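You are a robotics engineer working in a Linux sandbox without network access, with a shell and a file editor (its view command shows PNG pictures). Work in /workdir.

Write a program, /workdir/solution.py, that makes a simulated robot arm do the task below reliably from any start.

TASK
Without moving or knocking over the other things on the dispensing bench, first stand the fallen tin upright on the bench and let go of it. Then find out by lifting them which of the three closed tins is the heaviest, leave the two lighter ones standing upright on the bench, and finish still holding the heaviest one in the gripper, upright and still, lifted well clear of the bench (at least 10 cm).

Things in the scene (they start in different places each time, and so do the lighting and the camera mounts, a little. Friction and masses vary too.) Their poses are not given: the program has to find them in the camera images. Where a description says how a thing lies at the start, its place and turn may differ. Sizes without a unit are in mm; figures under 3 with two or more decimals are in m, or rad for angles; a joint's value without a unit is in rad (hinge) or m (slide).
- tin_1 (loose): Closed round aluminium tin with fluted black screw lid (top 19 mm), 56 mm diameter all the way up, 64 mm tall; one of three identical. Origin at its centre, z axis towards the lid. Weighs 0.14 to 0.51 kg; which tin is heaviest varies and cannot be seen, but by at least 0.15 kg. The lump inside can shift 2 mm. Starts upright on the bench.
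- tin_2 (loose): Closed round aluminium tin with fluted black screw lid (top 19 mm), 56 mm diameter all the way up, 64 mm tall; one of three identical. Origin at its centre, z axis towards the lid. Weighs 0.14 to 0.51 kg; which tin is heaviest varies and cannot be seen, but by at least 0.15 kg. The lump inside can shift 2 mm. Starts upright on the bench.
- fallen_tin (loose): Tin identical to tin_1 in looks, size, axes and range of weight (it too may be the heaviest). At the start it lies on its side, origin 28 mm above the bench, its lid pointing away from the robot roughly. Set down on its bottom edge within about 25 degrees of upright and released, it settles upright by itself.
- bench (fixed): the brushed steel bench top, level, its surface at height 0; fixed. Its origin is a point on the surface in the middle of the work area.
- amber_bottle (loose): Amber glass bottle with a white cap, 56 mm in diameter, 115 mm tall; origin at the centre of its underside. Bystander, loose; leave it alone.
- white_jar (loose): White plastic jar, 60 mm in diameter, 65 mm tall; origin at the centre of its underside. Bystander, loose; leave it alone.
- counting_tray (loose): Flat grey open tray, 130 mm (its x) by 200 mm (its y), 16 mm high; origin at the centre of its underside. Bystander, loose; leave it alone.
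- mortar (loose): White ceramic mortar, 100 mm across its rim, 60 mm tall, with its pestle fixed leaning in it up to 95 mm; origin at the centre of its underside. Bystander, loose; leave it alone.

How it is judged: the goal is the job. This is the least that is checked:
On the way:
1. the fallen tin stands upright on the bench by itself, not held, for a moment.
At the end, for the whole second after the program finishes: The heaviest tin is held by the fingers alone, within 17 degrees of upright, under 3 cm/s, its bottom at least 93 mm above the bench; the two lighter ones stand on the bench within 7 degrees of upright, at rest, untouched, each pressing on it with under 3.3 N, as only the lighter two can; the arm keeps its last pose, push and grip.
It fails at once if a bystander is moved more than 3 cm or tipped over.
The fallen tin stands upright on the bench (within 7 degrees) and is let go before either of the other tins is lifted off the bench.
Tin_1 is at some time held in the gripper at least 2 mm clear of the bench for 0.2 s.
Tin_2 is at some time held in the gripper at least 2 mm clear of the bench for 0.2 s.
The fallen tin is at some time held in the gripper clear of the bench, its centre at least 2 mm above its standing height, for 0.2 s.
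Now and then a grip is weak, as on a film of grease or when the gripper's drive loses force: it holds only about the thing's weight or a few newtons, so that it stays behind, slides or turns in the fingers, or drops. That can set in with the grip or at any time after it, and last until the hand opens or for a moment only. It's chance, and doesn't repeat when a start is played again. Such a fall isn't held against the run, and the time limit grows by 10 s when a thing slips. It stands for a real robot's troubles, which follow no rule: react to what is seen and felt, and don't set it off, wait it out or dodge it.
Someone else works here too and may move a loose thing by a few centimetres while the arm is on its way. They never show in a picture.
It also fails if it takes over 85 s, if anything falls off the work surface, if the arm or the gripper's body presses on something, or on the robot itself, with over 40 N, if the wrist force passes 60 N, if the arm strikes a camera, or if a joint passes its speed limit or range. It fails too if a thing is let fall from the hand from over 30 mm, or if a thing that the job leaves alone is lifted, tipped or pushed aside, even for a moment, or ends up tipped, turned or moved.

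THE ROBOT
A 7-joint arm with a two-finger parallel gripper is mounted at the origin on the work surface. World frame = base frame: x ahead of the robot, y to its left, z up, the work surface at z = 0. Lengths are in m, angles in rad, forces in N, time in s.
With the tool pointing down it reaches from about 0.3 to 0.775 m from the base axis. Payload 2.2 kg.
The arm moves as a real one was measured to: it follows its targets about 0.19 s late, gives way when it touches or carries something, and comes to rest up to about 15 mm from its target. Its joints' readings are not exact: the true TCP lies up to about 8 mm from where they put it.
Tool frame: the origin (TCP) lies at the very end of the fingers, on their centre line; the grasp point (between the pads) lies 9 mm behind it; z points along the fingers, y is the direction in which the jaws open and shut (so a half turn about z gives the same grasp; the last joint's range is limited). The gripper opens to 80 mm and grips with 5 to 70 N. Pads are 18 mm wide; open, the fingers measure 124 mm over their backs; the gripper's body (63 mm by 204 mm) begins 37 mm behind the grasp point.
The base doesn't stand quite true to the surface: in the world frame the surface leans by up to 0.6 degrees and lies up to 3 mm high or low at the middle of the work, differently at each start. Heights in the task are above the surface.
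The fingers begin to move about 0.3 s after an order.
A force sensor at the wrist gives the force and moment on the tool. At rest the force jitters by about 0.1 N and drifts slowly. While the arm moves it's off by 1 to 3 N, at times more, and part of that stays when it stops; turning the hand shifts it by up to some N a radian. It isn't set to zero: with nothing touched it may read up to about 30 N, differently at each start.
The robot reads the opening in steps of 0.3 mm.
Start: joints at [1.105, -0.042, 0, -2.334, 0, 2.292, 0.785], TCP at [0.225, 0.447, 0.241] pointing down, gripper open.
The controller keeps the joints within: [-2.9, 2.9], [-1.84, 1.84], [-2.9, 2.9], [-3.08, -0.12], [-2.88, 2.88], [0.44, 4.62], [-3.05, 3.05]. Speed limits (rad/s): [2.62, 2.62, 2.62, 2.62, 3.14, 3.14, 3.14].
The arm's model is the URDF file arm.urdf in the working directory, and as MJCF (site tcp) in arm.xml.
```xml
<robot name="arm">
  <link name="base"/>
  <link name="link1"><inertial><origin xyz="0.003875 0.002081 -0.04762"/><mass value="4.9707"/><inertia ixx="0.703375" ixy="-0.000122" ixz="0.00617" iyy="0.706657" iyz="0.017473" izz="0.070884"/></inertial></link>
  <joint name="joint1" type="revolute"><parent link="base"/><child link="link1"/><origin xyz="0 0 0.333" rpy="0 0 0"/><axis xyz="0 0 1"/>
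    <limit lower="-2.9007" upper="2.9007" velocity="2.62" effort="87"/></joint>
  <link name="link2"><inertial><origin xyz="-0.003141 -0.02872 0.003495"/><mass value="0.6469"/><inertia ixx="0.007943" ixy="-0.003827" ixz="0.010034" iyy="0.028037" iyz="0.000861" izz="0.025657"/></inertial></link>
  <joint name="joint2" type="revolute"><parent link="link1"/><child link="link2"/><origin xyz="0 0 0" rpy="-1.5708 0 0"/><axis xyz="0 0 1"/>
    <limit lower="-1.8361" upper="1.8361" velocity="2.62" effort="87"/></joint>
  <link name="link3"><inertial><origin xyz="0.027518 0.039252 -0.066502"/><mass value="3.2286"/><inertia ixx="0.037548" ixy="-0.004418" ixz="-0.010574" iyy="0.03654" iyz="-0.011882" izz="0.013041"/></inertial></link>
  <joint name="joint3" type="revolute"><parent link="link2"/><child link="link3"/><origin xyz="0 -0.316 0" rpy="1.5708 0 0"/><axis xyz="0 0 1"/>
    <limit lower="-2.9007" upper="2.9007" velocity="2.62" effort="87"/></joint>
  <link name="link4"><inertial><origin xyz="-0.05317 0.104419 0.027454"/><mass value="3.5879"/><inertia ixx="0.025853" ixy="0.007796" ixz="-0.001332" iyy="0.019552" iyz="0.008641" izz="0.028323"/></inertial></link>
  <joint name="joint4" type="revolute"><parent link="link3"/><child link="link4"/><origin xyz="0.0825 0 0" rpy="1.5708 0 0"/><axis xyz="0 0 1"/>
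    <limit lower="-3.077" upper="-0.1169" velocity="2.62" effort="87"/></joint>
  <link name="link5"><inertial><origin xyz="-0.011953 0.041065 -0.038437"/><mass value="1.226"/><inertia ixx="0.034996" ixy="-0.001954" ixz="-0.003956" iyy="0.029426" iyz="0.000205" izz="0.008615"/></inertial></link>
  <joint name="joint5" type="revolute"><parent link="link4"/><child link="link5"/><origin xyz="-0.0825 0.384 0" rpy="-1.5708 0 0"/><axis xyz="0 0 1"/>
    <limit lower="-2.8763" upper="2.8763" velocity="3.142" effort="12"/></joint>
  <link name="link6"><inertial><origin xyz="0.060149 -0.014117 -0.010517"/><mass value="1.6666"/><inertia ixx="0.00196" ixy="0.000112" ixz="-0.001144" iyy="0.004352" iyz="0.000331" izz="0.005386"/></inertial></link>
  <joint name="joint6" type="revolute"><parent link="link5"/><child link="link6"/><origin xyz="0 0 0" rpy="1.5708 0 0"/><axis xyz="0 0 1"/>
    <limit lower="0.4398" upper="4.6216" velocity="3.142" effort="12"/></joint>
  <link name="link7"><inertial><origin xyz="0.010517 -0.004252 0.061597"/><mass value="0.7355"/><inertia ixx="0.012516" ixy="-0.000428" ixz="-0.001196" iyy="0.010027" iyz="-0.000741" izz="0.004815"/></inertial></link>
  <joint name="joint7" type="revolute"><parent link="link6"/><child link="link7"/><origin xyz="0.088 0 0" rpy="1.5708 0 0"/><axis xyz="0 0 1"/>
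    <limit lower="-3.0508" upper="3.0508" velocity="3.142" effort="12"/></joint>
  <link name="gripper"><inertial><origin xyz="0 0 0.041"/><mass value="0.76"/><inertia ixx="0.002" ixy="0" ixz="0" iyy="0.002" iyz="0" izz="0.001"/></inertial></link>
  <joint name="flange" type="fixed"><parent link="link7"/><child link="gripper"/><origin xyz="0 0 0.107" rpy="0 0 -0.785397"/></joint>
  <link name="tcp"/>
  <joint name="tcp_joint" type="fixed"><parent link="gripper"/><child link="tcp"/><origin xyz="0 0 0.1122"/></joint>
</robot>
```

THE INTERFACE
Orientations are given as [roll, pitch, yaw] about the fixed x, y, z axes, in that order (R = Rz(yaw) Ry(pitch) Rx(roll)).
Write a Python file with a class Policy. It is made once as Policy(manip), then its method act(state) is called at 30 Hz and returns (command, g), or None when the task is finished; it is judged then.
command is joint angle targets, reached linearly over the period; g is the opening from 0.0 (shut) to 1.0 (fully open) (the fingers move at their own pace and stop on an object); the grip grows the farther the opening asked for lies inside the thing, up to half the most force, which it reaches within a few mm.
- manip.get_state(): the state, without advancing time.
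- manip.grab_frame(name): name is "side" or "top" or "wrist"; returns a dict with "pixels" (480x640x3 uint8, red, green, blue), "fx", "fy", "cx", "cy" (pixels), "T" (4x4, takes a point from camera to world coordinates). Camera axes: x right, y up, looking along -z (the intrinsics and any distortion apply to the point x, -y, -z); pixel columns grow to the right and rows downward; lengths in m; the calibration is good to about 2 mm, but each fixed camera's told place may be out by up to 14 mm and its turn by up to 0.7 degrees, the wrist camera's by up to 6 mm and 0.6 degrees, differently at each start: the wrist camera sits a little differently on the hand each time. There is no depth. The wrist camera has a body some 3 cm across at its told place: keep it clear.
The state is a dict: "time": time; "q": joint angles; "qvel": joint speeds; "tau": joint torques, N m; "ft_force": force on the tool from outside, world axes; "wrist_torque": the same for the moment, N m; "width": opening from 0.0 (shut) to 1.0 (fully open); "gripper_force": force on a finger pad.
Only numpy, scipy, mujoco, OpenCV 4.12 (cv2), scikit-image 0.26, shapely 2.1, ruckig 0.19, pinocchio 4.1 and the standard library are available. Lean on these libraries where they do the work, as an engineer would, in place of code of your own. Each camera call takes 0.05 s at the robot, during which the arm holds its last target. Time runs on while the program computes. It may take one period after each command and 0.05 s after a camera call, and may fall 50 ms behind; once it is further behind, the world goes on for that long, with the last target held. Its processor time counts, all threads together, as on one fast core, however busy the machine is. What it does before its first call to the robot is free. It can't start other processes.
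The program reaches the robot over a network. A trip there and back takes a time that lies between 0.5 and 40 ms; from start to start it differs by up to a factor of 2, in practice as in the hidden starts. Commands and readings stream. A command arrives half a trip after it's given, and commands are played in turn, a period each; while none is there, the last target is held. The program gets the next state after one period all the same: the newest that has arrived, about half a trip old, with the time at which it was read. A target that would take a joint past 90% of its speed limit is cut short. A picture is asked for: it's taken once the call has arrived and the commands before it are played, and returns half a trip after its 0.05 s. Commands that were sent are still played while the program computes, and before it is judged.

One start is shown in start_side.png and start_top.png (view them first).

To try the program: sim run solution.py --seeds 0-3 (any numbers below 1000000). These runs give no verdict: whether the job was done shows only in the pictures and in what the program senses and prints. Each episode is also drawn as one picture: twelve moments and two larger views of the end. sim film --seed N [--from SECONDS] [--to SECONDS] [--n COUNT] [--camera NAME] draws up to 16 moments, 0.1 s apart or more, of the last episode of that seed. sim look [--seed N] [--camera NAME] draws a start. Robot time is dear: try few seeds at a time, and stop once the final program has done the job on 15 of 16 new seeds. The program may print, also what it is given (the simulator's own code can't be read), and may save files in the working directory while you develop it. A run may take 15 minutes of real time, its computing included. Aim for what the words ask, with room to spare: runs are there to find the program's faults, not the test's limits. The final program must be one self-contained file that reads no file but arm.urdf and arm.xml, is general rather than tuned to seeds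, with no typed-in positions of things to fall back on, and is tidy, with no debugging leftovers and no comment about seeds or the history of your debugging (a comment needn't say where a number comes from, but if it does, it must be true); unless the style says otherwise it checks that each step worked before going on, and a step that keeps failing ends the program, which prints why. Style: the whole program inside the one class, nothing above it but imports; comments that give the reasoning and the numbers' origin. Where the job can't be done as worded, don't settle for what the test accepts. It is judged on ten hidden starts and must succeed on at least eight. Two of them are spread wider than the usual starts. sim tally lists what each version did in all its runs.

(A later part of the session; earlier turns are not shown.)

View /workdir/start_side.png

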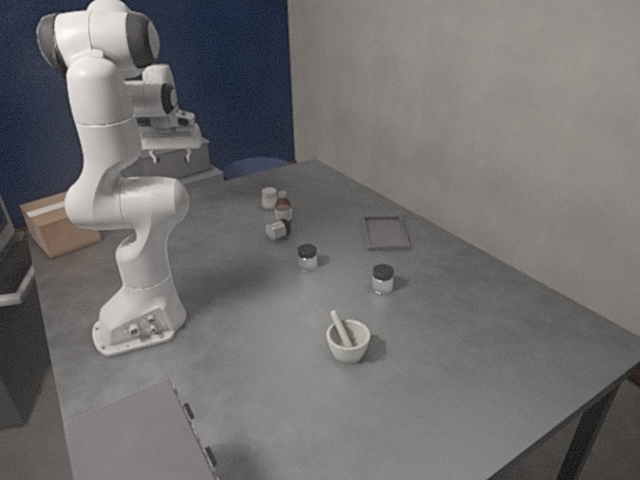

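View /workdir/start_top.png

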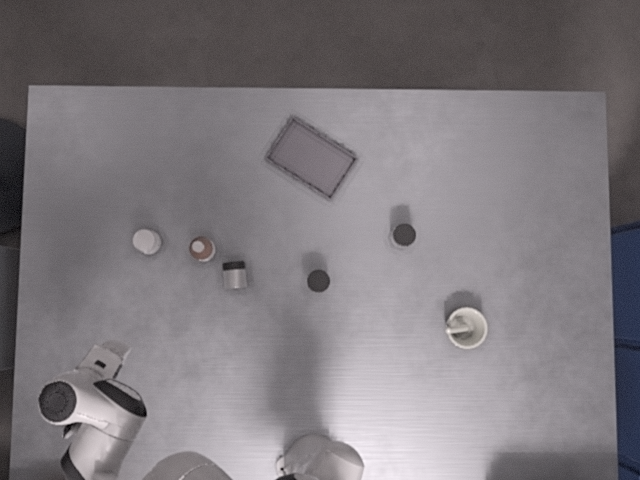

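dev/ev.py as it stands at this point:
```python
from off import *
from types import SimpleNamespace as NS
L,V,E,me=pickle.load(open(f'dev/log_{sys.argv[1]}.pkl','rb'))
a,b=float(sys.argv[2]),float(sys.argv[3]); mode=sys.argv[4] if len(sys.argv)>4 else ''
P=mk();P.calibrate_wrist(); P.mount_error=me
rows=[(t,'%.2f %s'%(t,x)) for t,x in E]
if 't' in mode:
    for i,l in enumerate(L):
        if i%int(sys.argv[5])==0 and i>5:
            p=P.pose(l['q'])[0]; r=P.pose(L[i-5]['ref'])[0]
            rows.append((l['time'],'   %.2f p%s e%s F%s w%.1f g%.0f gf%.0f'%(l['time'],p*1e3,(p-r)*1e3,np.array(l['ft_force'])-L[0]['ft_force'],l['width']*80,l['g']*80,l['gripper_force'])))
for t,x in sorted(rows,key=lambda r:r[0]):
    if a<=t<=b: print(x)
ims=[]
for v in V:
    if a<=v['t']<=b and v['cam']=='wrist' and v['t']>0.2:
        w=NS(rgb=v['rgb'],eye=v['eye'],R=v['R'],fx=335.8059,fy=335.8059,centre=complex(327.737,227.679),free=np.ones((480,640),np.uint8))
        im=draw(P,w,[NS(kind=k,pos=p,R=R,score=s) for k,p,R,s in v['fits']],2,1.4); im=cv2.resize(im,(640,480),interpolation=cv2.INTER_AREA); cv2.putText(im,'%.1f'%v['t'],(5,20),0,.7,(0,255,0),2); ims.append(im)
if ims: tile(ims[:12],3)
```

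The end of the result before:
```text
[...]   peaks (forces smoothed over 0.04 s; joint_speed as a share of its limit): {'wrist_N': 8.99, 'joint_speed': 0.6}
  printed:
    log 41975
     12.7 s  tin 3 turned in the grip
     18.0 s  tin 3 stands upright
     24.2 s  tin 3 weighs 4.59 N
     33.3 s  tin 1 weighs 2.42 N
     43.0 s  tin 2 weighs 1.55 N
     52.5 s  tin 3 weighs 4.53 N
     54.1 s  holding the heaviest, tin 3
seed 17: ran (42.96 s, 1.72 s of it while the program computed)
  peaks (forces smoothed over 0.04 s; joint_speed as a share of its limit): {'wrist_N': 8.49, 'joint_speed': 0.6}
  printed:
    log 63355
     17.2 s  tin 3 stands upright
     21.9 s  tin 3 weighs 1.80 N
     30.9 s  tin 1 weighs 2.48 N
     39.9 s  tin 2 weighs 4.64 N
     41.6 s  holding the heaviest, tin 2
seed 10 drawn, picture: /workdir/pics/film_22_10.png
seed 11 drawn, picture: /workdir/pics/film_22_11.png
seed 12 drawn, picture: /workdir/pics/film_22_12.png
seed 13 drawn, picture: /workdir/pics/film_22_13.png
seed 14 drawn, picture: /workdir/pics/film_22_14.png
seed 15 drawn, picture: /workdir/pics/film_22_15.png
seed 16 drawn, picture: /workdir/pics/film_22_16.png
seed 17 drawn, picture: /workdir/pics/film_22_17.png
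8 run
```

```bash
cd /workdir; python dev/ev.py 41975 9 19 t 6; cp m.png m2.png; python dev/ev.py 54061 0 45; python dev/ev.py 54061 21 45 >/dev/null; cp m.png m3.png; python dev/ev.py 54061 0 11 >/dev/null
```

View /workdir/m.png

View /workdir/m3.png

View /workdir/m2.png

```text
   9.04 p[526.3  92.   57.3] e[ 1.9 -0.5  0.6] F[ 0.8  0.6 -4.2] w55.5 g0 gf35
   9.24 p[526.6  91.6  74.3] e[ 2.1 -0.9 -0.3] F[-0.5 -0.1 -4.2] w55.5 g0 gf35
   9.44 p[525.5  91.4  75.2] e[ 1.  -1.2 -2.8] F[-0.6  0.3 -4.2] w55.5 g0 gf35
9.68 in_hand [-13.3  -0.4   0. ] d [ 0.1 -0.  -0.1] ang 0.0 sc [0.86, 0.9]
   9.85 p[525.2  91.3  75. ] e[ 0.7 -1.3 -2.9] F[-0.2 -0.2 -4.2] w55.5 g0 gf35
   10.05 p[525.3  91.4  75.9] e[ 0.9 -1.2 -2.6] F[ 0.1 -0.4 -5.4] w55.5 g0 gf35
   10.25 p[523.7  92.2  84.9] e[ 0.1  0.2 -0.9] F[-0.3 -0.3 -5. ] w55.5 g0 gf35
   10.45 p[518.   90.1  91.6] e[-1.   0.2 -0.3] F[-0.   0.8 -3.7] w55.5 g0 gf35
   10.65 p[508.7  85.9  93.9] e[-1.7 -0.9 -1.7] F[ 1.4 -0.4 -5. ] w55.5 g0 gf35
   10.85 p[496.4  83.2  96. ] e[-2.2 -1.3 -0.8] F[-0.1  0.1 -3.3] w55.5 g0 gf35
   11.05 p[484.1  83.4  95.3] e[-2.  -0.9 -1.6] F[-0.3 -1.5 -5.4] w55.5 g0 gf35
   11.25 p[474.2  86.1  94.5] e[-1.2 -0.5 -2.5] F[-1.   0.6 -4.3] w55.5 g0 gf35
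   11.45 p[468.3  90.2  95. ] e[-0.2 -0.4 -2.6] F[ 0.6  0.6 -6. ] w55.5 g0 gf35
   11.65 p[466.3  93.9  95.2] e[ 0.6 -0.6 -2.8] F[-0.6 -0.3 -5.8] w55.5 g0 gf35
   11.85 p[466.6  96.4  93.3] e[ 1.  -0.9 -3.4] F[ 0.6  0.2 -4.3] w55.5 g0 gf35
   12.05 p[467.6  97.6  88.3] e[ 1.  -1.3 -4.2] F[-0.4  0.8 -4.5] w55.5 g0 gf35
   12.25 p[467.7  98.1  81.2] e[ 0.6 -1.6 -4.5] F[-0.1  0.9 -4. ] w55.5 g0 gf35
   12.45 p[467.4  98.4  76.9] e[ 0.4 -1.4 -2.7] F[-0.4  0.3 -4.5] w55.5 g0 gf35
12.65 in_hand [-4.6 -0.5 13.9] d [ 8.7 -0.1 13.9] ang 37.6 sc [0.72, 0.88]
12.65 tin 3 turned in the grip
   12.84 p[468.   99.4  77.7] e[ 1.  -0.4 -1.8] F[-0.1  0.2 -4.5] w55.5 g0 gf35
   13.04 p[468.9  99.6  91.2] e[ 1.5 -0.3 -0.5] F[-0.1 -1.  -6. ] w55.5 g0 gf35
   13.24 p[471.4  97.7 108.4] e[ 4.9 -1.5 -0.9] F[ 0.3  1.4 -3. ] w55.5 g0 gf35
   13.44 p[475.1  96.2  98. ] e[ 3.8  1.4 -3.4] F[-0.8  2.  -1.5] w55.5 g0 gf35
   13.64 p[471.2  92.7  76.5] e[-1.1 -1.3 -5.4] F[-0.3 -0.4 -5. ] w55.5 g0 gf35
13.81 in_hand [-4.5 -0.3 13.9] d [0.1 0.1 0. ] ang 0.0 sc [0.9, 0.91]
   13.97 p[471.1  92.7  76.4] e[-1.2 -1.3 -5.4] F[ 0.   0.2 -4.5] w55.5 g0 gf35
   14.17 p[471.1  92.7  76.4] e[-1.2 -1.3 -5.3] F[ 0.4  0.1 -4.6] w55.5 g0 gf35
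   14.37 p[470.6  93.4  75.1] e[-1.7 -0.6 -1.3] F[ 0.3  0.9 -4.3] w55.5 g0 gf35
   14.57 p[470.5  94.2  72.6] e[-1.8  0.3  2.3] F[-0.1  0.2 -4.9] w55.5 g0 gf35
   14.77 p[471.9  94.3  68.9] e[-0.4  0.3  2.1] F[ 0.7  0.4 -4.8] w55.5 g0 gf35
   14.97 p[472.1  94.   61.9] e[-0.2  0.   1.1] F[ 0.4 -0.5 -4.4] w55.5 g0 gf35
   15.17 p[472.2  93.6  55.7] e[-0.1 -0.4  0.9] F[-0.4  0.1 -3.9] w55.5 g0 gf35
15.33 hold tcp [472.8  93.6  53. ] floor 5.4
   15.37 p[472.9  93.6  53. ] e[ 0.6 -0.3  4.2] F[-0.8 -0.3 -0.2] w55.5 g80 gf35
   15.57 p[473.1  93.9  53. ] e[0.3 0.3 0. ] F[-0.4 -0.5 -1.4] w55.5 g80 gf35
   15.77 p[474.1  94.1  53.5] e[1.4 0.5 0.6] F[ 0.2  0.1 -0.3] w63.1 g80 gf0
   15.97 p[475.6  94.2  54.3] e[2.8 0.6 1.3] F[ 0.   0.3 -0.3] w79.0 g80 gf0
   16.17 p[476.   94.4  55.2] e[3.  1.1 1.4] F[-0.2  0.8 -1.1] w80.0 g80 gf0
   16.37 p[479.3  88.1  73.9] e[ 2.  -0.3  5.8] F[-0.   1.  -0.9] w80.0 g80 gf0
   16.57 p[489.   75.1 109.2] e[ 2.5 -2.7  9.6] F[ 0.4 -0.5  0.1] w80.0 g80 gf0
   16.77 p[494.3  69.1 140.6] e[ 1.7 -1.8  7. ] F[ 0.6 -0.2  0.7] w80.0 g80 gf0
16.97 plan tin 3 pos [469.3  94.2  37.4] c25 o80 span56 tilt0
   16.97 p[496.3  66.7 149.7] e[ 0.6 -0.5  0.6] F[ 0.4 -0.1 -0.5] w80.0 g80 gf0
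   17.17 p[495.1  65.6 148.4] e[-0.4 -1.4 -1.3] F[ 1.8 -1.5 -0.1] w80.0 g80 gf0
   17.37 p[481.4  73.9 141.5] e[-1.8  2.8 -2.6] F[2.  0.3 1.6] w80.0 g80 gf0
   17.57 p[469.7  98.5 149.5] e[-0.9  6.9  0.3] F[-0.9  3.   0.9] w80.0 g80 gf0
   17.77 p[469.5  91.7 149.4] e[ 0.2 -2.5 -0.6] F[0.5 0.3 0.3] w80.0 g80 gf0
17.97 tin 3 stands upright
17.97 plan tin 3 pos [501.3  65.5  38.3] c25 o80 span56 tilt0
   18.03 p[468.8  90.6 148.7] e[-0.5 -3.6 -1.3] F[0.2 0.4 0.2] w80.0 g80 gf0
   18.23 p[473.1  88.1 149.7] e[ 0.9 -3.8 -0.3] F[ 0.1  0.8 -0.6] w80.0 g80 gf0
   18.43 p[494.4  70.5 151.7] e[ 3.6 -5.2  1.6] F[1.2 0.4 1.3] w80.0 g80 gf0
   18.63 p[501.8  63.2 150.5] e[ 0.5 -2.4  0.5] F[0.6 0.5 0.2] w80.0 g80 gf0
18.80 plan tin 3 pos [500.6  64.6  38.1] c25 o80 span56 tilt0
   18.95 p[501.6  63.3 149.9] e[ 0.2 -2.3 -0.1] F[0.  0.3 0.1] w80.0 g80 gf0
3.88 plan tin 3 pos [ 498.3 -340.2   25.9] c25 o80 span64 tilt15
6.47 plan tin 3 pos [ 492.5 -321.8   25.3] c25 o80 span64 tilt15
7.86 tin 3 has moved; looking again
9.18 plan tin 3 pos [ 501.4 -341.7   27. ] c25 o80 span64 tilt15
9.24 plan tin 3 pos [ 491.2 -320.    29.3] c25 o80 span64 tilt15
10.62 tin 3 has moved; looking again
11.95 plan tin 3 pos [ 501.8 -340.9   27.5] c25 o80 span64 tilt15
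12.01 plan tin 3 pos [ 491.3 -320.1   29.3] c25 o80 span64 tilt15
13.41 tin 3 has moved; looking again
14.73 plan tin 3 pos [ 501.9 -340.7   27.7] c25 o80 span64 tilt15
14.80 plan tin 3 pos [ 490.7 -318.9   31. ] c25 o80 span64 tilt15
16.19 tin 3 has moved; looking again
17.52 plan tin 3 pos [ 501.7 -341.2   27.4] c25 o80 span64 tilt15
17.58 plan tin 3 pos [ 490.8 -319.2   30.1] c25 o80 span64 tilt15
18.99 tin 3 has moved; looking again
20.32 plan tin 3 pos [ 501.8 -340.7   27.7] c25 o80 span64 tilt15
20.39 plan tin 3 pos [ 490.2 -317.7   32.1] c25 o80 span64 tilt15
21.77 tin 3 has moved; looking again
23.11 plan tin 3 pos [ 501.7 -341.3   27.4] c25 o80 span64 tilt15
23.91 plan tin 3 pos [ 501.4 -343.6   26.5] c25 o80 span64 tilt15
26.51 between [ 7.4 -1.5 -3.7] d [ 7.2 -1.1 -1.2] ang 1.6 sc [0.73]
28.21 between [-1.3 -1.7 -3.8] d [-1.4 -1.7 -2.1] ang 0.4 sc [0.72]
29.41 in_hand [-2.3 -1.7 -8. ] d [-1.  -0.  -4.2] ang 0.0 sc [0.86]
30.51 in_hand [-2.4 -1.6 -7.1] d [-0.1  0.1  0.9] ang 0.0 sc [0.79]
31.54 hold tcp [ 494.9 -267.5   26.3] floor -1.1
33.11 plan tin 3 pos [ 491.4 -269.2   26.9] c25 o80 span56 tilt0
34.93 tin 3 lies on its side
34.93 plan tin 3 pos [ 494.4 -278.6   27.7] c25 o80 span56 tilt0
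35.00 plan tin 3 pos [ 494.4 -278.6   27.9] c25 o80 span56 tilt0
37.51 between [12.1 -2.1 -5.4] d [ 0.5 -1.1 -0.1] ang 0.7 sc [0.74]
38.34 between [12.2 -0.1 -5.5] d [ 0.4 -0.1 -0.1] ang 0.5 sc [0.77]
39.54 in_hand [12.1 -0.2 -5.3] d [-0.1 -0.1  0.2] ang 0.0 sc [0.75, 0.77]
40.51 in_hand [12.  -0.2 -5.2] d [-0.1 -0.   0.1] ang 0.0 sc [0.73, 0.75]
41.81 hold tcp [ 483.2 -269.7   25. ] floor -0.9
43.44 plan tin 3 pos [ 491.5 -266.5   27.1] c25 o80 span56 tilt0
43.51 tin 3 lies on its side
43.51 giving up: too many failed attempts, the last with tin 3
```

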